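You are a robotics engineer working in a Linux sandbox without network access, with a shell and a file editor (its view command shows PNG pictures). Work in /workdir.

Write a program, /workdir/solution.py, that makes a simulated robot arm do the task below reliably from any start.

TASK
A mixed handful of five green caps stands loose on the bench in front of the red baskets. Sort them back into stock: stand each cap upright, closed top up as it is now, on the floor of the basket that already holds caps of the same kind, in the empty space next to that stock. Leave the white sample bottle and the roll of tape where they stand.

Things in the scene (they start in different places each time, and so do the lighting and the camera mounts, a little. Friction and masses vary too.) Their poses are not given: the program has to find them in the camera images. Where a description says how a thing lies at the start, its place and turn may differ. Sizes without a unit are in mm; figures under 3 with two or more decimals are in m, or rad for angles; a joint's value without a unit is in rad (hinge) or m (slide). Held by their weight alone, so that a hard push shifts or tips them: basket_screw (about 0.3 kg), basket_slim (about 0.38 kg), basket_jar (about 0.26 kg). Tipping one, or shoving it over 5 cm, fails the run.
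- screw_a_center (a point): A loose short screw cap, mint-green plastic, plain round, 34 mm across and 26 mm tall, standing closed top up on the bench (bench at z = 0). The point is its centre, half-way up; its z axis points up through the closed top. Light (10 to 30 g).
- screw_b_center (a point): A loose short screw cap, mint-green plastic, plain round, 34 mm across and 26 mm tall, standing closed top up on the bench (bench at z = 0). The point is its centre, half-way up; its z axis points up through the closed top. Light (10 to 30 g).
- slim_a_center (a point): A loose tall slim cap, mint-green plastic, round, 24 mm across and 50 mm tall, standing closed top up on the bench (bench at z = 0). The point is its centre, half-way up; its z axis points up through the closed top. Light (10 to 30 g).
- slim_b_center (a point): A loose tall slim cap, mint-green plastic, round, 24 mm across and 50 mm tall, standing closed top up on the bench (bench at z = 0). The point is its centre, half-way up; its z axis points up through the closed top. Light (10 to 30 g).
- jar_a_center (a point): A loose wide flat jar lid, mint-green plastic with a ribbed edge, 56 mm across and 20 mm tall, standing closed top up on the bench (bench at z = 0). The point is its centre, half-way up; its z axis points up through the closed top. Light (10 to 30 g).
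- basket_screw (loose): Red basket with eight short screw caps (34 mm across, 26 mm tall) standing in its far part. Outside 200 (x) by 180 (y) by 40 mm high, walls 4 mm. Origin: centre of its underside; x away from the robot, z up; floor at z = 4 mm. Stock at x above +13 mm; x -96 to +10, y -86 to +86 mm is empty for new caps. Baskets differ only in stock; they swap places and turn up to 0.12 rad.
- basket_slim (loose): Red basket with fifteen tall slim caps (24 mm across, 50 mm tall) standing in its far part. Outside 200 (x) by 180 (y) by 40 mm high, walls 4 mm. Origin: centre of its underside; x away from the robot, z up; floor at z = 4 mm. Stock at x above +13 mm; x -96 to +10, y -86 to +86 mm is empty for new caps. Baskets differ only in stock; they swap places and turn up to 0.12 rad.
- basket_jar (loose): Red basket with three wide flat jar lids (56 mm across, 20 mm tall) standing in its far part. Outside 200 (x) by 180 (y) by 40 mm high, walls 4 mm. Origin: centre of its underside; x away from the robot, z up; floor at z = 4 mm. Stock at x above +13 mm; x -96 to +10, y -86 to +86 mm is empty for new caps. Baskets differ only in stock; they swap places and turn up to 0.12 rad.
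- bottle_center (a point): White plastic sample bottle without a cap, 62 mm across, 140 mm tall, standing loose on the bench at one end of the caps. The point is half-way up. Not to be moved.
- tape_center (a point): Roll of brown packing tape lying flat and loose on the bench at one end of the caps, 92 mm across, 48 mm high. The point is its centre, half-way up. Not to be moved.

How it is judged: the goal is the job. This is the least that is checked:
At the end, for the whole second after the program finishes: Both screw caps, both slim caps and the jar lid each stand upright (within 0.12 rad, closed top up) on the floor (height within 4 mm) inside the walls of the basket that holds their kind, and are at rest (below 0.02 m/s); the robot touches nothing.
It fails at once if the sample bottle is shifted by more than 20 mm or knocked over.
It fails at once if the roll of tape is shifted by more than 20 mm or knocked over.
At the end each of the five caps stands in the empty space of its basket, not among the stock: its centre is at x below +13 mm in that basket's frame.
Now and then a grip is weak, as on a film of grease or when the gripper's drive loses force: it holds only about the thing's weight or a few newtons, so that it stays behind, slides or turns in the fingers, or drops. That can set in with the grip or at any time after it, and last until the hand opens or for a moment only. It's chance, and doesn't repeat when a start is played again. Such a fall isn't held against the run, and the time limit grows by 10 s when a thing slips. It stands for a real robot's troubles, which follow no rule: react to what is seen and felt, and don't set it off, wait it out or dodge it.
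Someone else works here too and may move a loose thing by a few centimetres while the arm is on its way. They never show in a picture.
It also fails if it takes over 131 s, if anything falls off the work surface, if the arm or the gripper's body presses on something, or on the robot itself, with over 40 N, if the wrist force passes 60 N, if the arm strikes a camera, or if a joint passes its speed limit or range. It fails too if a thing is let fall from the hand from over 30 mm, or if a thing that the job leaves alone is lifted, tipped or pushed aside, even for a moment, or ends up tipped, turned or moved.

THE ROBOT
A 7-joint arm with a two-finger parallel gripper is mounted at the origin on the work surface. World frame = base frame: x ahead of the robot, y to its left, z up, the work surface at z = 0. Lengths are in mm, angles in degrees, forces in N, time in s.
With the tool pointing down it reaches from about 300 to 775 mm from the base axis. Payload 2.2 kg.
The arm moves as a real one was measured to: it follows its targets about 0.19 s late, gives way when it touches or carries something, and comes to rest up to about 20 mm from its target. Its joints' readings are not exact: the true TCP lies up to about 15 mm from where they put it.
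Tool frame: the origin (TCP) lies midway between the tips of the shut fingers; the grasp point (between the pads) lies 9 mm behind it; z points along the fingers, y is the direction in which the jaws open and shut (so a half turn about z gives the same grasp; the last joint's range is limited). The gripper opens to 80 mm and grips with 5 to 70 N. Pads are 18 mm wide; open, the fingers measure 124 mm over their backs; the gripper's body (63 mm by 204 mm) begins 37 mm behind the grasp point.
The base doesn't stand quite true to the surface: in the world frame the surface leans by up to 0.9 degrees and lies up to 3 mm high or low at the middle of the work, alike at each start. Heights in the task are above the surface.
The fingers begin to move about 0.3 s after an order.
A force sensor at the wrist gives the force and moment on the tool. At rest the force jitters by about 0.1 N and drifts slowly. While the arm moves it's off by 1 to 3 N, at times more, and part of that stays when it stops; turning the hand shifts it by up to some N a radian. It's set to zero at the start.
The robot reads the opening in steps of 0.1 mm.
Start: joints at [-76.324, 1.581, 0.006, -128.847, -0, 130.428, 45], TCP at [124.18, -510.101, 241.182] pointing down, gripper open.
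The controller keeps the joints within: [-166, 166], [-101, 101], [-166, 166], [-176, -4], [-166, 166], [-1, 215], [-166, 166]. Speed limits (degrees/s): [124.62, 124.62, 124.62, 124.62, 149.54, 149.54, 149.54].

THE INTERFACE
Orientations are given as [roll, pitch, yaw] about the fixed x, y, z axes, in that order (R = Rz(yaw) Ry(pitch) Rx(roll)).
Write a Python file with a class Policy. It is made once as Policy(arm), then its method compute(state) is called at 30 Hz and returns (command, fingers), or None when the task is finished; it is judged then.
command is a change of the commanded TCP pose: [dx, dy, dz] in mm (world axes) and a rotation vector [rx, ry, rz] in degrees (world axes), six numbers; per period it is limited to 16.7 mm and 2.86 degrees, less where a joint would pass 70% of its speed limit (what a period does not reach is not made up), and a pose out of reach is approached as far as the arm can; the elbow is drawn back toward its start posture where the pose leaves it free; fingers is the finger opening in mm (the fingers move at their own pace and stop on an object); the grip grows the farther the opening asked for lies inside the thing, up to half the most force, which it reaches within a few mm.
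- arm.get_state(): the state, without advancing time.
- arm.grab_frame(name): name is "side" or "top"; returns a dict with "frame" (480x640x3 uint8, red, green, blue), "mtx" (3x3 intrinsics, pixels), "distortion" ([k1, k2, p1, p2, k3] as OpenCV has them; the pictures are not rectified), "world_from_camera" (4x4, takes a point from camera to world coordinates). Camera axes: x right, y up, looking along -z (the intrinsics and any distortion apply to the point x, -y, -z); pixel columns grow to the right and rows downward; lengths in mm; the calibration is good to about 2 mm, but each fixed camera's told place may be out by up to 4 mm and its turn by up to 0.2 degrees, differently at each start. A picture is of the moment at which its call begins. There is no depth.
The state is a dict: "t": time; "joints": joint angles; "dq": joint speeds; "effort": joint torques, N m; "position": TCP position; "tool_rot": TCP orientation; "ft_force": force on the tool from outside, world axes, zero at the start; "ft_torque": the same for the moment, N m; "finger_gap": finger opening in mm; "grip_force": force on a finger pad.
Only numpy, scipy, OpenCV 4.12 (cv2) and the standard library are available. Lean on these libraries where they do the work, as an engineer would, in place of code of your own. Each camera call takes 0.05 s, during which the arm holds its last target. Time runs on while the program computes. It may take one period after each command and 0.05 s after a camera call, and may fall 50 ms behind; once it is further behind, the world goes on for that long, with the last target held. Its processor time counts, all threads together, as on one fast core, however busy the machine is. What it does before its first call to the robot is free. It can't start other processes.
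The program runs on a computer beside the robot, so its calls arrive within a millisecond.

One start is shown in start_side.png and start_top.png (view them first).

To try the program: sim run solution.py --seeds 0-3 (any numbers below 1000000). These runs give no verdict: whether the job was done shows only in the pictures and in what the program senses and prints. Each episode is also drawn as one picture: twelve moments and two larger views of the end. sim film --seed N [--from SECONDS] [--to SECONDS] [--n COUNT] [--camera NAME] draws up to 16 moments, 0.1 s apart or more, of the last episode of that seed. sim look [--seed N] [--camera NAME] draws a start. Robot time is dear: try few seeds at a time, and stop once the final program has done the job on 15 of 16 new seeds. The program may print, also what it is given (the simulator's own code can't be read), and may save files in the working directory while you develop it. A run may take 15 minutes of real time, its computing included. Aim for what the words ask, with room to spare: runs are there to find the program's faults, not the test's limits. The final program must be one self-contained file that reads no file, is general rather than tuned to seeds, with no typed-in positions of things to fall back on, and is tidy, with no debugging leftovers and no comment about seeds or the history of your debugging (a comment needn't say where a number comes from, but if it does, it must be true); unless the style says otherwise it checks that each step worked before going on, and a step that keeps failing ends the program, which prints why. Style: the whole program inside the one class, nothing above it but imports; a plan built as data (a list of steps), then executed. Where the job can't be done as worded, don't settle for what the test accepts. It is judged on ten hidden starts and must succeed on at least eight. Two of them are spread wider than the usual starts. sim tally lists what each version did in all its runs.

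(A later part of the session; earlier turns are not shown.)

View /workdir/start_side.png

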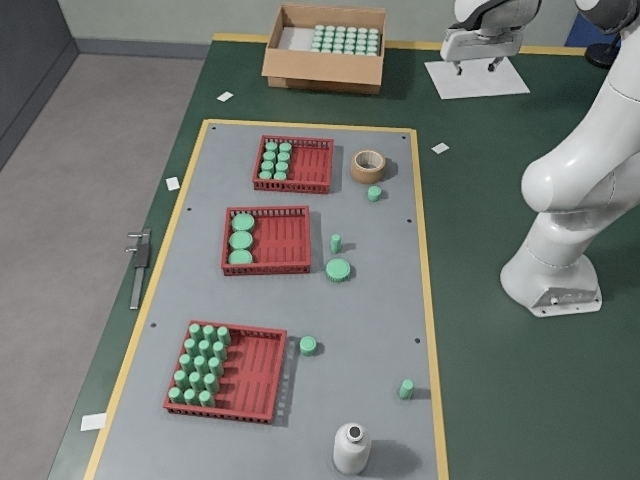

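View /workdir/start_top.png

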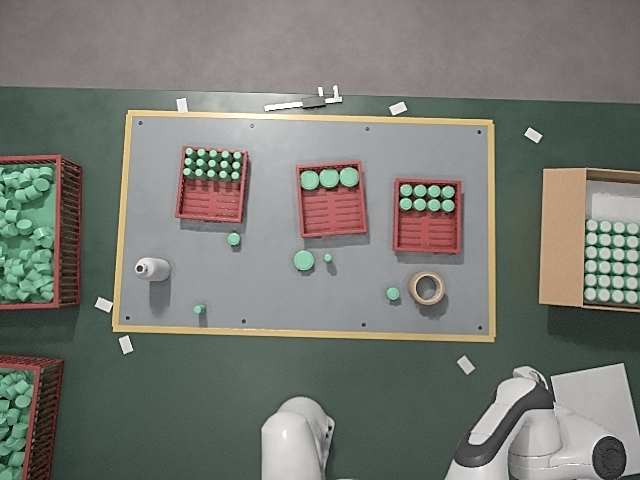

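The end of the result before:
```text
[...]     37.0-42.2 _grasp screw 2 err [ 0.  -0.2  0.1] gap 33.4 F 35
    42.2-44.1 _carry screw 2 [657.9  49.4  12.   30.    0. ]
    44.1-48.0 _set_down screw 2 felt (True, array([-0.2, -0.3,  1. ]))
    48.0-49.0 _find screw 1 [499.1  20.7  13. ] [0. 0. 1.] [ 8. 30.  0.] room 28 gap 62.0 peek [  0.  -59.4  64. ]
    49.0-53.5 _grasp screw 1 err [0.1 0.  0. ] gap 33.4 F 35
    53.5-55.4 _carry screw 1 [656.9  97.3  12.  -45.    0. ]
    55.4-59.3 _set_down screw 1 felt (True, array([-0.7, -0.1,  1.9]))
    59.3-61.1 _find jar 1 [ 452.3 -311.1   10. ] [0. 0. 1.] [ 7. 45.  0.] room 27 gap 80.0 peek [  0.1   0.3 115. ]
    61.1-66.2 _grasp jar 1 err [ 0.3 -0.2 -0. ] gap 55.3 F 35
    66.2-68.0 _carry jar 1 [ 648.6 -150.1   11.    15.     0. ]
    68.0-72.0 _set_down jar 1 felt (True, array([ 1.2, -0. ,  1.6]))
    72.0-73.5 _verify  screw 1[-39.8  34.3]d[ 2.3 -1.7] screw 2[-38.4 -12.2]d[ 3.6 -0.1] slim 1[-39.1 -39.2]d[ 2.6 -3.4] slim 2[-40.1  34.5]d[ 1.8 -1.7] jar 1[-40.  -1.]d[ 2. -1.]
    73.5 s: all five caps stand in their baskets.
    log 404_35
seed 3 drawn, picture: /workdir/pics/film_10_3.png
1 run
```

View /workdir/pics/film_10_3.png

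```bash
cd /workdir; python3 -c "import matplotlib" ; cat > lg.py <<'E'
import pickle,sys,numpy as np
np.set_printoptions(precision=1,suppress=True,linewidth=190)
L=pickle.load(open(f'd/r{sys.argv[1]}.pk','rb'))[0]
for l in L[(L[:,0]>float(sys.argv[2]))&(L[:,0]<float(sys.argv[3]))][::int(sys.argv[4])]:
    print('%.2f'%l[0],l[1:6],'d',l[6:9]-l[1:4],'F',l[9:12],l[12:14],'e',l[21:27])
E
python3 lg.py 404_35 36.9 48 3; python3 lg.py 404_35 3.5 5.2 2
```

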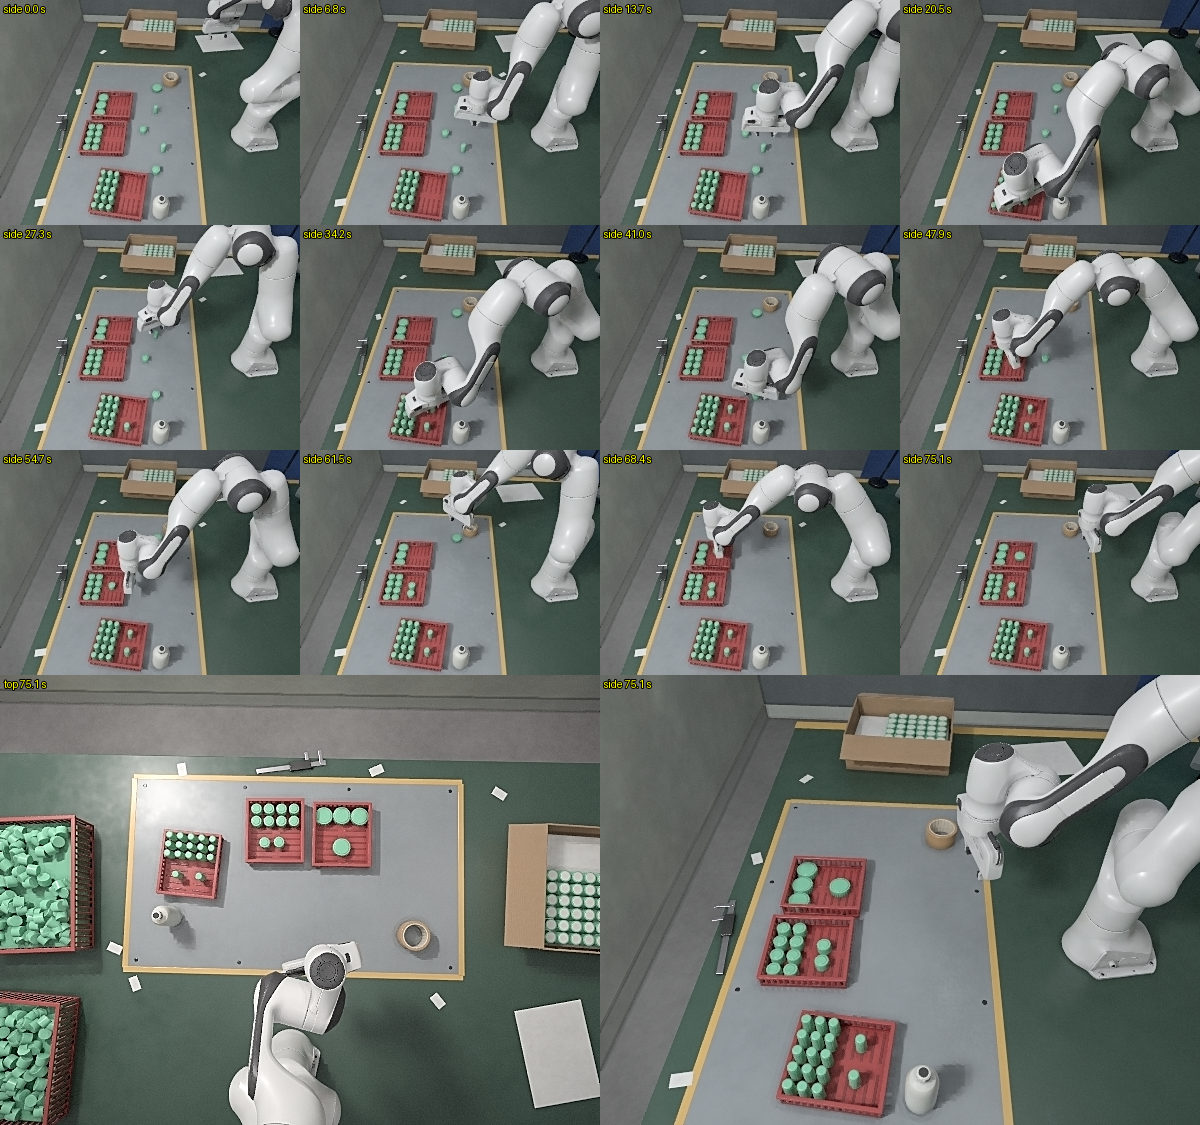

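```text
36.92 [439.3 217.3 122.   75.    0. ] d [-7.1 -4.1  7.5] F [-3.9 -2.9  0.5] [62.  0.] e [ 6.   4.3 -6.   0.1  0.  -0.2]
37.12 [439.3 217.2 115.9  75.    0. ] d [-11.1  -6.   13.1] F [-2.4 -1.6 -0.2] [62.  0.] e [ 6.   6.  -6.  -0.   0.2  0.9]
37.23 [439.2 217.1 100.6  75.    0. ] d [-10.8  -5.8  28.1] F [-2.8 -1.7  0.1] [62.  0.] e [ 6.   5.9 -6.  -0.1  0.2  1. ]
37.33 [439.2 216.9  82.2  75.    0. ] d [-9.9 -5.1 43. ] F [-2.1 -1.8  1.3] [62.  0.] e [ 6.   5.4 -6.  -0.2  0.4  1. ]
37.42 [439.1 216.8  73.   75.    0. ] d [-9.2 -3.5 41.5] F [-1.9 -2.8  1.2] [62.  0.] e [ 6.   3.7 -6.  -0.3  0.6  1.2]
37.52 [439.1 216.8  72.   75.    0. ] d [-10.5  -2.2  25.2] F [-2.2 -2.   0.6] [62.  0.] e [ 6.   2.3 -6.  -0.2  0.5  1.1]
37.62 [439.1 216.8  72.   75.    0. ] d [-12.2  -1.6   8.1] F [-2.5 -2.1 -1.5] [62.  0.] e [ 6.   1.6 -6.   0.2  0.1  1. ]
37.73 [439.1 216.8  72.   75.    0. ] d [-11.3  -0.7  -2.6] F [-3.1 -2.2 -0.9] [62.  0.] e [ 6.   0.7  2.6  0.5 -0.3  0.8]
37.83 [439.1 216.8  72.   75.    0. ] d [-8.3  0.2 -6.6] F [-2.8 -1.7 -0.8] [62.  0.] e [ 6.  -0.2  6.   0.4 -0.3  0.6]
37.92 [439.1 216.8  72.   75.    0. ] d [-4.5  0.7 -5.5] F [-2.4 -1.7 -0.9] [62.  0.] e [ 4.5 -0.7  5.5  0.2 -0.1  0.4]
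38.02 [439.1 216.8  72.   75.    0. ] d [-0.5  0.9 -3.3] F [-2.5 -2.4  0.3] [62.  0.] e [ 0.5 -0.9  3.3  0.   0.2  0.3]
38.12 [439.1 216.8  72.   75.    0. ] d [ 2.   0.8 -2. ] F [-2.5 -1.8 -0.6] [62.  0.] e [-2.  -0.8  2.  -0.1  0.4  0.3]
38.23 [439.1 216.8  72.   75.    0. ] d [ 2.4  0.7 -1.9] F [-2.9 -2.6 -0.3] [62.  0.] e [-2.4 -0.7  1.9 -0.2  0.4  0.2]
38.33 [439.1 216.8  72.   75.    0. ] d [ 2.1  1.2 -1.9] F [-2.9 -2.2 -0.5] [62.  0.] e [-2.1 -1.2  1.9 -0.2  0.4  0.2]
38.42 [439.1 216.8  72.   75.    0. ] d [ 1.8  1.8 -1.9] F [-3.  -2.1 -0.4] [62.  0.] e [-1.8 -1.8  1.9 -0.3  0.4  0.1]
38.52 [439.1 216.8  72.   75.    0. ] d [ 1.7  2.1 -1.9] F [-2.9 -2.4 -0.1] [62.  0.] e [-1.7 -2.1  1.9 -0.3  0.4  0.1]
38.62 [439.1 216.8  72.   75.    0. ] d [ 1.8  1.9 -1.9] F [-3.  -2.2 -0. ] [62.  0.] e [-1.8 -1.9  1.9 -0.3  0.4  0.1]
38.73 [439.1 216.8  72.   75.    0. ] d [ 1.9  1.5 -1.9] F [-2.6 -2.1 -0.4] [62.  0.] e [-1.9 -1.5  1.9 -0.3  0.4  0.2]
38.83 [439.1 216.8  72.   75.    0. ] d [ 2.1  1.2 -1.9] F [-2.9 -2.1 -0.3] [62.  0.] e [-2.1 -1.2  1.9 -0.3  0.4  0.2]
38.92 [439.1 216.8  72.   75.    0. ] d [ 1.8  1.1 -1.7] F [-3.3 -2.1 -0.5] [62.  0.] e [-1.8 -1.1  1.7 -0.3  0.3  0.2]
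39.02 [439.1 216.8  72.   75.    0. ] d [ 1.4  1.1 -1.3] F [-3.1 -2.1  0. ] [62.  0.] e [-1.4 -1.1  1.3 -0.3  0.2  0.2]
39.12 [439.1 216.8  66.2  75.    0. ] d [1.  1.2 5.1] F [-2.6 -1.8 -0.1] [62.  0.] e [-1.  -1.2  0.7 -0.3  0.1  0.1]
39.23 [439.1 216.8  57.5  75.    0. ] d [ 0.9  1.3 14.1] F [-2.7 -1.9 -0.2] [62.  0.] e [-0.9 -1.3  0.4 -0.3  0.1  0.1]
39.33 [439.1 216.8  48.7  75.    0. ] d [ 0.3  1.  22.3] F [-2.4 -1.7  0.1] [62.  0.] e [-0.3 -1.  -4.  -0.2 -0.   0.1]
39.42 [439.1 216.8  40.   75.    0. ] d [-1.5 -0.1 28.1] F [-2.9 -2.4  0.9] [62.  0.] e [ 1.5  0.1 -6.  -0.1 -0.4  0.1]
39.52 [439.1 216.8  31.3  75.    0. ] d [-4.  -1.5 30.1] F [-3.4 -2.3  0.7] [62.  0.] e [ 4.   1.5 -6.   0.2 -0.9  0.1]
39.62 [439.1 216.8  22.5  75.    0. ] d [-5.1 -2.3 29.1] F [-2.6 -1.6 -0.2] [62.  0.] e [ 5.1  2.3 -6.   0.3 -0.9  0.1]
39.73 [439.1 216.8  13.8  75.    0. ] d [-5.6 -2.8 26.4] F [-3.9 -2.   0. ] [62.  0.] e [ 5.6  2.8 -6.   0.2 -0.6  0.1]
39.83 [439.1 216.8   8.   75.    0. ] d [-5.9 -3.  20.6] F [-3.4 -1.7 -0.9] [62.  0.] e [ 5.9  3.  -5.2  0.2 -0.4  0. ]
39.92 [439.1 216.8   8.   75.    0. ] d [-5.1 -2.5  9.7] F [-3.4 -1.8 -0.5] [62.  0.] e [ 5.1  2.5 -3.   0.2 -0.3 -0. ]
40.02 [439.1 216.8   8.   75.    0. ] d [-3.3 -1.6  1.1] F [-3.4 -2.1 -0.7] [62.  0.] e [ 3.3  1.6 -0.8  0.3 -0.3 -0. ]
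40.12 [439.1 216.8   8.   75.    0. ] d [-1.1 -0.7 -3.6] F [-3.3 -2.3 -0.8] [62.  0.] e [ 1.1  0.7  3.6  0.3 -0.3 -0. ]
40.23 [439.1 216.8   8.   75.    0. ] d [ 0.8  0.1 -4.5] F [-2.9 -1.5 -0.8] [62.  0.] e [-0.8 -0.1  4.5  0.2 -0.3  0. ]
40.33 [439.1 216.8   8.   75.    0. ] d [ 2.1  0.8 -3.8] F [-2.8 -1.7 -0.5] [62.  0.] e [-2.1 -0.8  3.8  0.1 -0.2  0. ]
40.42 [439.1 216.8   8.   75.    0. ] d [ 2.5  1.  -3.6] F [-3.  -2.1 -0.4] [62.  0.] e [-2.5 -1.   3.6  0.1 -0.1  0. ]
40.52 [439.1 216.8   8.   75.    0. ] d [ 2.4  1.1 -3.6] F [-3.1 -2.3 -0.3] [62.  0.] e [-2.4 -1.1  3.6  0.  -0.1  0. ]
40.62 [439.1 216.8   8.   75.    0. ] d [ 2.4  1.3 -3.6] F [-3.1 -2.2 -0.3] [62.  0.] e [-2.4 -1.3  3.6  0.  -0.1  0. ]
40.73 [439.1 216.8   8.   75.    0. ] d [ 2.4  1.3 -3.5] F [-3.1 -2.2 -0.4] [62.  0.] e [-2.4 -1.3  3.5  0.  -0.1  0. ]
40.83 [439.1 216.8   8.   75.    0. ] d [ 2.8  1.4 -3. ] F [-3.1 -2.  -0.1] [62.  0.] e [-2.8 -1.4  3.   0.  -0.1 -0. ]
40.92 [439.1 216.8   8.   75.    0. ] d [ 3.3  1.6 -2.2] F [-2.9 -1.7 -0.4] [62.  0.] e [-3.3 -1.6  2.2 -0.   0.  -0. ]
41.02 [439.1 216.8   8.   75.    0. ] d [ 3.7  1.7 -1.4] F [-2.8 -2.   0. ] [62.  0.] e [-3.7 -1.7  1.4 -0.1  0.1 -0.1]
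41.12 [439.1 216.8   8.   75.    0. ] d [ 3.5  1.6 -1. ] F [-3.  -1.9 -0. ] [62.  0.] e [-3.5 -1.6  1.  -0.1  0.1 -0.1]
41.23 [439.1 216.8   8.   75.    0. ] d [ 2.6  1.1 -0.8] F [-2.5 -2.1 -0.2] [62.  0.] e [-2.6 -1.1  0.8 -0.1  0.1 -0.1]
41.33 [439.1 216.8   8.   75.    0. ] d [ 1.6  0.7 -0.7] F [-2.8 -1.9 -0.3] [62.  0.] e [-1.6 -0.7  0.7 -0.   0.  -0.1]
41.42 [439.1 216.8   8.   75.    0. ] d [ 0.8  0.3 -0.5] F [-2.8 -2.4 -0.6] [62.  0.] e [-0.8 -0.3  0.5 -0.  -0.  -0.1]
41.52 [439.1 216.8   8.   75.    0. ] d [ 0.4  0.1 -0.2] F [-3.1 -1.8 -0.5] [62.  0.] e [-0.4 -0.1  0.2 -0.  -0.  -0.1]
41.62 [439.1 216.8   8.   75.    0. ] d [0.3 0.  0. ] F [-2.8 -1.8 -0.3] [62.  0.] e [-0.3 -0.  -0.  -0.  -0.  -0.2]
41.73 [439.1 216.8   8.   75.    0. ] d [0.3 0.  0.2] F [-2.9 -2.  -0.3] [62.  0.] e [-0.3 -0.  -0.2 -0.  -0.  -0.2]
41.83 [439.1 216.8   8.   75.    0. ] d [ 0.2 -0.1  0.1] F [-2.9 -1.9 -0.2] [58.7  0. ] e [-0.2  0.1 -0.1 -0.  -0.  -0.2]
41.92 [439.1 216.8   8.   75.    0. ] d [ 0.1 -0.1  0.1] F [-2.8 -1.9 -0.2] [49.5  0. ] e [-0.1  0.1 -0.   0.  -0.  -0.2]
42.02 [439.1 216.8   8.   75.    0. ] d [ 0.1 -0.2  0.1] F [-2.9 -2.  -0.2] [39.6  0. ] e [-0.1  0.2 -0.   0.  -0.  -0.2]
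42.12 [439.1 216.8   8.   75.    0. ] d [ 0.  -0.2  0.1] F [-2.9 -1.9 -0.3] [33.4 35. ] e [-0.   0.2 -0.   0.  -0.  -0.2]
42.23 [439.1 216.8  11.2  75.    0. ] d [-0.  -0.2 -3.1] F [-2.9 -2.1 -0.2] [33.4 35. ] e [ 0.   0.2 -0.1  0.  -0.  -0.2]
42.33 [439.1 216.8  23.9  75.    0. ] d [  0.   -0.1 -15.8] F [-3.  -1.9 -0.6] [33.4 35. ] e [-0.   0.1 -0.1  0.  -0.  -0.2]
42.42 [439.1 216.8  44.1  75.    0. ] d [  0.8   0.2 -34.2] F [-2.9 -1.5 -1.3] [33.4 35. ] e [-0.8 -0.2  0.7 -0.1  0.1 -0.2]
42.52 [439.1 216.8  56.8  75.    0. ] d [  3.1   1.6 -40. ] F [-3.2 -2.8 -1.2] [33.4 35. ] e [-3.1 -1.6  5.5 -0.4  0.7 -0.2]
42.62 [440.  216.1  60.   74.8   0. ] d [  3.9   3.5 -29.4] F [-4.3 -1.4 -0.8] [33.4 35. ] e [-4.7 -2.9  6.  -0.5  0.9 -0.3]
42.73 [447.7 210.3  60.   73.2   0. ] d [ -3.6  10.  -12.1] F [-2.3 -2.9  0.9] [33.4 35. ] e [-4.9 -3.5  6.  -0.6  0.7 -0.4]
42.83 [463.1 198.5  60.   70.1   0. ] d [-19.6  20.5   2.3] F [-2.6 -2.2  0.6] [33.4 35. ] e [-3.7 -2.7 -2.3 -0.6  0.6 -0.3]
42.92 [483.6 182.8  60.   65.9   0. ] d [-38.1  30.6  10.3] F [-2.8  0.6  1.4] [33.4 35. ] e [ 1.2 -2.3 -6.  -0.6  0.6 -0.5]
43.02 [504.1 167.1  60.   61.6   0. ] d [-51.5  33.1  11.8] F [-4.5 -1.1 -0.7] [33.4 35. ] e [ 6.  -0.3 -6.  -0.4  0.6 -0.8]
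43.12 [524.6 151.4  60.   57.4   0. ] d [-58.   29.8  11.9] F [-4.  -1.6 -0.6] [33.4 35. ] e [ 6.   3.2 -6.   0.1  0.6 -1.3]
43.23 [545.1 135.7  60.   53.2   0. ] d [-58.2  26.3  12.2] F [-2.6 -2.1 -0. ] [33.4 35. ] e [ 6.   6.  -6.   0.3  0.5 -1.2]
43.33 [565.6 120.   60.   49.    0. ] d [-56.2  25.2  11.8] F [-3.2 -1.9 -0.7] [33.4 35. ] e [ 6.   6.  -6.   0.3  0.4 -0.8]
43.42 [586.1 104.3  60.   44.8   0. ] d [-54.3  26.7  10.4] F [-4.5 -2.1  0.6] [33.4 35. ] e [ 6.   6.  -6.   0.2  0.2 -0.5]
43.52 [606.6  88.6  60.   40.5   0. ] d [-53.   29.4   8.1] F [-2.8 -0.9 -1.2] [33.4 35. ] e [ 6.   3.6 -6.   0.1  0.1 -0.3]
43.62 [627.1  72.9  60.   36.3   0. ] d [-51.9  31.9   5.7] F [-1.2 -1.4 -1. ] [33.4 35. ] e [ 6.   1.  -5.7  0.1  0.  -0.2]
43.73 [645.1  59.2  60.   32.6   0. ] d [-48.2  31.5   3.5] F [-3.9 -0.3  0.8] [33.4 35. ] e [ 6.  -0.5 -3.5  0.  -0.  -0.2]
43.83 [655.3  51.3  60.   30.5   0. ] d [-36.8  24.    1.8] F [-3.5 -1.4 -0.9] [33.4 35. ] e [ 6.  -0.8 -1.8  0.  -0.1 -0.2]
43.92 [657.9  49.4  60.   30.    0. ] d [-19.6  11.    0.2] F [-3.1 -2.  -0.9] [33.4 35. ] e [ 5.2 -0.  -0.2  0.1 -0.1 -0.4]
44.02 [657.9  49.4  60.   30.    0. ] d [-4.5 -0.  -1.7] F [-1.6 -1.6 -0.1] [33.4 35. ] e [ 1.2  2.6  1.7  0.1 -0.  -0.3]
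44.23 [657.9  49.4  60.   30.    0. ] d [ 7.2 -4.7 -5.5] F [-2.9 -1.  -0.8] [33.4 35. ] e [-6.   4.7  5.5  0.2  0.1  0.7]
44.33 [657.9  49.4  60.   30.    0. ] d [ 7.6 -1.7 -6. ] F [-2.5 -0.5 -0.1] [33.4 35. ] e [-6.   1.7  6.   0.   0.1  0.8]
44.42 [657.9  49.4  60.   30.    0. ] d [ 7.4  1.4 -6.2] F [-2.6 -0.4 -0.2] [33.4 35. ] e [-6.  -1.4  6.  -0.2  0.   0.6]
44.52 [657.9  49.4  60.   30.    0. ] d [ 7.2  3.1 -6.3] F [-3.  -0.5 -0.7] [33.4 35. ] e [-6.  -3.1  6.  -0.2  0.   0.5]
44.62 [657.9  49.4  60.   30.    0. ] d [ 7.3  3.2 -5.9] F [-2.7 -0.2 -0.8] [33.4 35. ] e [-6.  -3.2  5.9 -0.3  0.   0.5]
44.73 [657.9  49.4  60.   30.    0. ] d [ 7.7  2.4 -4.8] F [-2.9 -0.9 -0.5] [33.4 35. ] e [-6.  -2.4  4.8 -0.2  0.1  0.4]
44.83 [657.9  49.4  60.   30.    0. ] d [ 8.   1.3 -3. ] F [-2.3 -0.7 -0.6] [33.4 35. ] e [-6.  -1.3  3.  -0.1  0.1  0.3]
44.92 [657.9  49.4  60.   30.    0. ] d [ 7.5  0.4 -1.5] F [-2.8 -0.8 -0.5] [33.4 35. ] e [-6.  -0.4  1.5 -0.1  0.1  0.2]
45.02 [657.9  49.4  60.   30.    0. ] d [ 6.  -0.1 -0.7] F [-3.  -0.3 -0.2] [33.4 35. ] e [-6.   0.1  0.7 -0.1  0.   0.1]
45.12 [657.9  49.4  60.   30.    0. ] d [ 4.  -0.  -0.4] F [-2.5 -0.9 -1. ] [33.4 35. ] e [-4.   0.   0.4 -0.1 -0.1  0. ]
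45.23 [657.9  49.4  60.   30.    0. ] d [ 1.9  0.3 -0.4] F [-2.6 -1.  -0.5] [33.4 35. ] e [-1.9 -0.3  0.4 -0.1 -0.3  0. ]
45.33 [657.9  49.4  57.3  30.    0. ] d [0.3 0.7 2.4] F [-2.8 -0.5 -0.5] [33.4 35. ] e [-0.3 -0.7  0.3 -0.1 -0.4  0. ]
45.42 [657.9  49.4  47.6  30.    0. ] d [-0.5  0.7 12.4] F [-2.7 -0.2 -0.2] [33.4 35. ] e [ 0.5 -0.7  0.  -0.  -0.5 -0. ]
45.52 [657.9  49.4  36.9  30.    0. ] d [-1.8  0.5 22. ] F [-2.6 -0.5  0.1] [33.4 35. ] e [ 1.8 -0.5 -1.  -0.1 -0.6 -0. ]
45.62 [657.9  49.4  28.9  30.    0. ] d [-4.7  0.1 26.9] F [-3.  -0.5  0.4] [33.4 35. ] e [ 4.7 -0.1 -6.  -0.1 -1.   0. ]
45.73 [657.9  49.4  26.1  30.    0. ] d [-6.3 -0.3 23.4] F [-3.3 -1.3  0.8] [33.4 35. ] e [ 6.   0.3 -6.  -0.1 -1.   0. ]
45.83 [657.9  49.4  23.3  30.    0. ] d [-6.4 -0.6 17. ] F [-2.3 -0.7  0.1] [33.4 35. ] e [ 6.   0.6 -6.  -0.1 -0.7  0. ]
45.92 [657.9  49.4  20.5  30.    0. ] d [-7.  -0.7 10.6] F [-3.5 -0.9 -0.3] [33.4 35. ] e [ 6.   0.7 -4.7  0.  -0.6  0. ]
46.02 [657.9  49.4  17.7  30.    0. ] d [-7.6 -0.5  6.4] F [-3.  -0.5 -0.4] [33.4 35. ] e [ 6.   0.5 -0.5  0.1 -0.5 -0. ]
46.12 [657.9  49.4  14.9  30.    0. ] d [-7.1 -0.1  5. ] F [-3.4 -0.7 -1.1] [33.4 35. ] e [ 6.   0.1  0.9  0.1 -0.4 -0. ]
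46.23 [657.9  49.4  12.1  30.    0. ] d [-5.6  0.2  6. ] F [-2.9 -0.5 -0.3] [33.4 35. ] e [ 5.6 -0.2 -0.1  0.  -0.3 -0. ]
46.33 [657.9  49.4   9.3  30.    0. ] d [-3.7  0.1  7.9] F [-3.  -0.5 -0.2] [33.4 35. ] e [ 3.7 -0.1 -2.   0.  -0.2 -0. ]
46.42 [657.9  49.4   6.5  30.    0. ] d [-2.  -0.1  9.1] F [-2.8 -0.9 -0.1] [33.4 35. ] e [ 2.   0.1 -3.2 -0.  -0.1 -0. ]
46.52 [657.9  49.4  12.8  30.    0. ] d [-1.  -0.4  0. ] F [-7.7 -1.  14.6] [33.4 35. ] e [ 1.   0.4 -0.  -0.  -0.   0. ]
46.62 [657.9  49.4  12.8  30.    0. ] d [ 0.9 -0.2  0.3] F [-2.9 -0.8  1.4] [33.4 35. ] e [-0.9  0.2 -6.  -0.   0.2  0. ]
46.73 [657.9  49.4  12.8  30.    0. ] d [ 1.2 -0.1  0.3] F [-2.8 -1.   2.4] [33.4 35. ] e [-1.2  0.1 -0.  -0.   0.2  0. ]
46.83 [657.9  49.4  12.8  30.    0. ] d [ 1.2 -0.1  0.3] F [-2.9 -1.   1.9] [33.4 35. ] e [-1.2  0.1 -0.   0.   0.2  0. ]
46.92 [657.9  49.4  12.8  30.    0. ] d [ 1.2 -0.1  0.2] F [-3.1 -1.2  2.4] [33.4 35. ] e [-1.2  0.1 -0.   0.   0.2  0. ]
47.02 [657.9  49.4  12.8  30.    0. ] d [ 1.2 -0.   0.2] F [-2.3 -0.9  0.3] [34.5  0. ] e [-1.2  0.  -0.   0.   0.2  0. ]
47.12 [657.9  49.4  12.8  30.    0. ] d [ 0.8  0.2 -0.6] F [-2.5 -0.9 -0.4] [42.6  0. ] e [-0.8 -0.2  0.   0.   0.1 -0. ]
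47.23 [657.9  49.4  12.8  30.    0. ] d [ 0.3  0.2 -1.6] F [-2.8 -0.6 -0.1] [49.  0.] e [-0.3 -0.2  0.   0.   0.  -0. ]
47.33 [657.9  49.4  12.8  30.    0. ] d [ 0.   0.2 -2.2] F [-3.  -0.9 -0.4] [49.9  0. ] e [-0.  -0.2  0.   0.  -0.  -0. ]
47.42 [657.9  49.4  15.7  30.    0. ] d [-0.   0.1 -5.2] F [-3.  -0.7 -0.2] [50.  0.] e [ 0.  -0.1  2.3  0.  -0.  -0. ]
47.52 [657.9  49.4  27.2  30.    0. ] d [ -0.    0.  -16.7] F [-3.  -0.7 -0.5] [50.  0.] e [ 0.  -0.   2.3  0.  -0.  -0. ]
47.62 [657.9  49.4  41.6  30.    0. ] d [  0.9  -0.1 -30.3] F [-3.3 -1.2 -1.2] [50.  0.] e [-0.9  0.1  3.9  0.   0.1  0. ]
47.73 [657.9  49.4  56.   30.    0. ] d [  3.6  -0.  -40.3] F [-2.7 -0.5 -1.4] [50.  0.] e [-3.6  0.   6.   0.   0.5  0. ]
47.83 [657.9  49.4  70.4  30.    0. ] d [  7.6   0.4 -43.9] F [-2.1 -1.  -0.5] [50.  0.] e [-6.  -0.4  6.  -0.   1.2  0. ]
47.92 [657.9  49.4  79.   30.    0. ] d [  9.6   0.8 -36.7] F [-1.6 -0.2 -0.9] [50.  0.] e [-6.  -0.8  6.  -0.1  1.2  0. ]
3.51 [ 396.6 -222.8   20.2   86.9    0. ] d [-2.7 -1.9 12.1] F [-3.5 -2.2 -0. ] [0.4 0. ] e [ 2.7  1.9 -4.5 -0.2  0.1 -1.5]
3.58 [ 396.6 -222.8   17.8   86.9    0. ] d [-3.2 -1.7  6.4] F [-3.9 -2.1 -0.4] [0.4 0. ] e [ 3.2  1.7  0.9 -0.3 -0.1 -1.5]
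3.64 [ 396.6 -222.8   15.5   86.9    0. ] d [-2.4 -1.2  2.5] F [-2.9 -2.9 -0.6] [0.4 0. ] e [ 2.4  1.2  4.9 -0.4 -0.1 -1.3]
3.71 [ 396.6 -222.8   13.2   86.9    0. ] d [-0.8 -0.6  0.5] F [-2.8 -2.1 -0.8] [0.4 0. ] e [ 0.8  0.6  6.  -0.5 -0.2 -1.1]
3.77 [ 396.6 -222.8   10.8   86.9    0. ] d [0.9 0.  0.4] F [-2.5 -2.3 -0.5] [0.4 0. ] e [-0.9 -0.   6.  -0.4 -0.2 -0.9]
3.84 [ 396.6 -222.8    8.5   86.9    0. ] d [2.3 0.3 1.8] F [-2.6 -2.2 -0.5] [0.4 0. ] e [-2.3 -0.3  5.6 -0.2 -0.2 -0.8]
3.91 [ 396.6 -222.8    6.2   86.9    0. ] d [3.  0.3 3.9] F [-2.5 -1.9 -0.3] [0.4 0. ] e [-3.  -0.3  3.5 -0.1 -0.1 -0.7]
3.98 [ 396.6 -222.8    3.8   86.9    0. ] d [ 3.2 -0.1  6.2] F [-2.7 -2.2  0. ] [0.4 0. ] e [-3.2  0.1  1.2  0.1 -0.1 -0.7]
4.04 [ 396.6 -222.8    1.5   86.9    0. ] d [ 3.1 -0.7  8.2] F [-2.5 -2.4 -0. ] [0.4 0. ] e [-3.1  0.7 -0.9  0.2 -0.1 -0.6]
4.11 [ 396.6 -222.8   -0.8   86.9    0. ] d [ 2.6 -1.5  9.6] F [-2.7 -2.5  0.4] [0.4 0. ] e [-2.6  1.5 -2.2  0.3 -0.  -0.5]
4.17 [ 396.6 -222.8   -3.2   86.9    0. ] d [ 1.9 -1.9 10. ] F [-2.3 -2.2 -0. ] [0.4 0. ] e [-1.9  1.9 -2.7  0.3 -0.  -0.5]
4.24 [ 396.6 -222.8    4.6   86.9    0. ] d [ 1.3 -2.   0. ] F [-23.3  11.8  56.9] [ 0.4 30.3] e [-1.3  2.  -0.   0.3  0.1 -0.4]
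4.31 [ 396.6 -222.8    6.9   86.9    0. ] d [ 1.2 -1.9 -2.2] F [-8.8  1.7 16.8] [0.4 8.7] e [-1.2  1.9 -5.3  0.4  0.1 -0.4]
4.38 [ 396.6 -222.8   12.3   86.9    0. ] d [ 1.3 -1.8 -7.4] F [-7.5 -1.1  8. ] [0.4 4.1] e [-1.3  1.8 -6.   0.4  0.1 -0.3]
4.44 [ 396.6 -222.8   16.2   86.9    0. ] d [  1.3  -1.8 -11.3] F [-7.7 -0.2  8.6] [0.4 4.3] e [-1.3  1.8 -3.   0.3  0.1 -0.1]
4.51 [ 396.6 -222.8   16.9   86.9    0. ] d [  1.3  -1.8 -12. ] F [-6.9 -0.6  6.4] [0.4 3.2] e [-1.3  1.8  1.5  0.3  0.2  0.1]
4.58 [ 396.6 -222.8   16.9   86.9    0. ] d [  1.4  -1.8 -12. ] F [-4.7 -1.5  1.9] [0.4 1. ] e [-1.4  1.8  6.   0.2  0.2  0.4]
4.64 [ 396.6 -222.8   16.9   86.9    0. ] d [  1.4  -1.7 -11.9] F [-3.1 -2.  -0.1] [0.4 0. ] e [-1.4  1.7  6.   0.2  0.2  0.6]
4.71 [ 396.6 -222.8   16.9   86.9    0. ] d [  1.7  -1.7 -11.7] F [-2.9 -2.  -0.5] [0.4 0. ] e [-1.7  1.7  6.   0.1  0.2  0.8]
4.78 [ 396.6 -222.8   16.9   86.9    0. ] d [  2.3  -1.7 -11. ] F [-3.3 -2.2 -0.7] [0.4 0. ] e [-2.3  1.7  6.   0.2  0.3  0.9]
4.84 [ 396.6 -222.8   16.9   86.9    0. ] d [  3.   -1.7 -10.1] F [-3.  -1.7 -0.7] [0.4 0. ] e [-3.   1.7  6.   0.2  0.4  0.9]
4.91 [ 396.6 -222.8   16.9   86.9    0. ] d [ 3.9 -1.8 -8.9] F [-3.1 -1.7 -0.7] [0.4 0. ] e [-3.9  1.8  6.   0.3  0.6  0.8]
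4.97 [ 391.4 -223.7   13.6   86.9    0. ] d [ 4.7 -2.1 -7.4] F [-3.1 -2.1 -0.6] [0.4 0. ] e [-4.7  2.1  6.   0.3  0.7  0.5]
5.14 [ 391.4 -223.7   19.7   86.9    0. ] d [  4.2  -2.  -12.6] F [-2.6 -2.3 -0.4] [0.4 0. ] e [-4.2  2.   5.3  0.3  0.6  0.4]
Traceback (most recent call last):
  File "<string>", line 1, in <module>
    import matplotlib
ModuleNotFoundError: No module named 'matplotlib'
```

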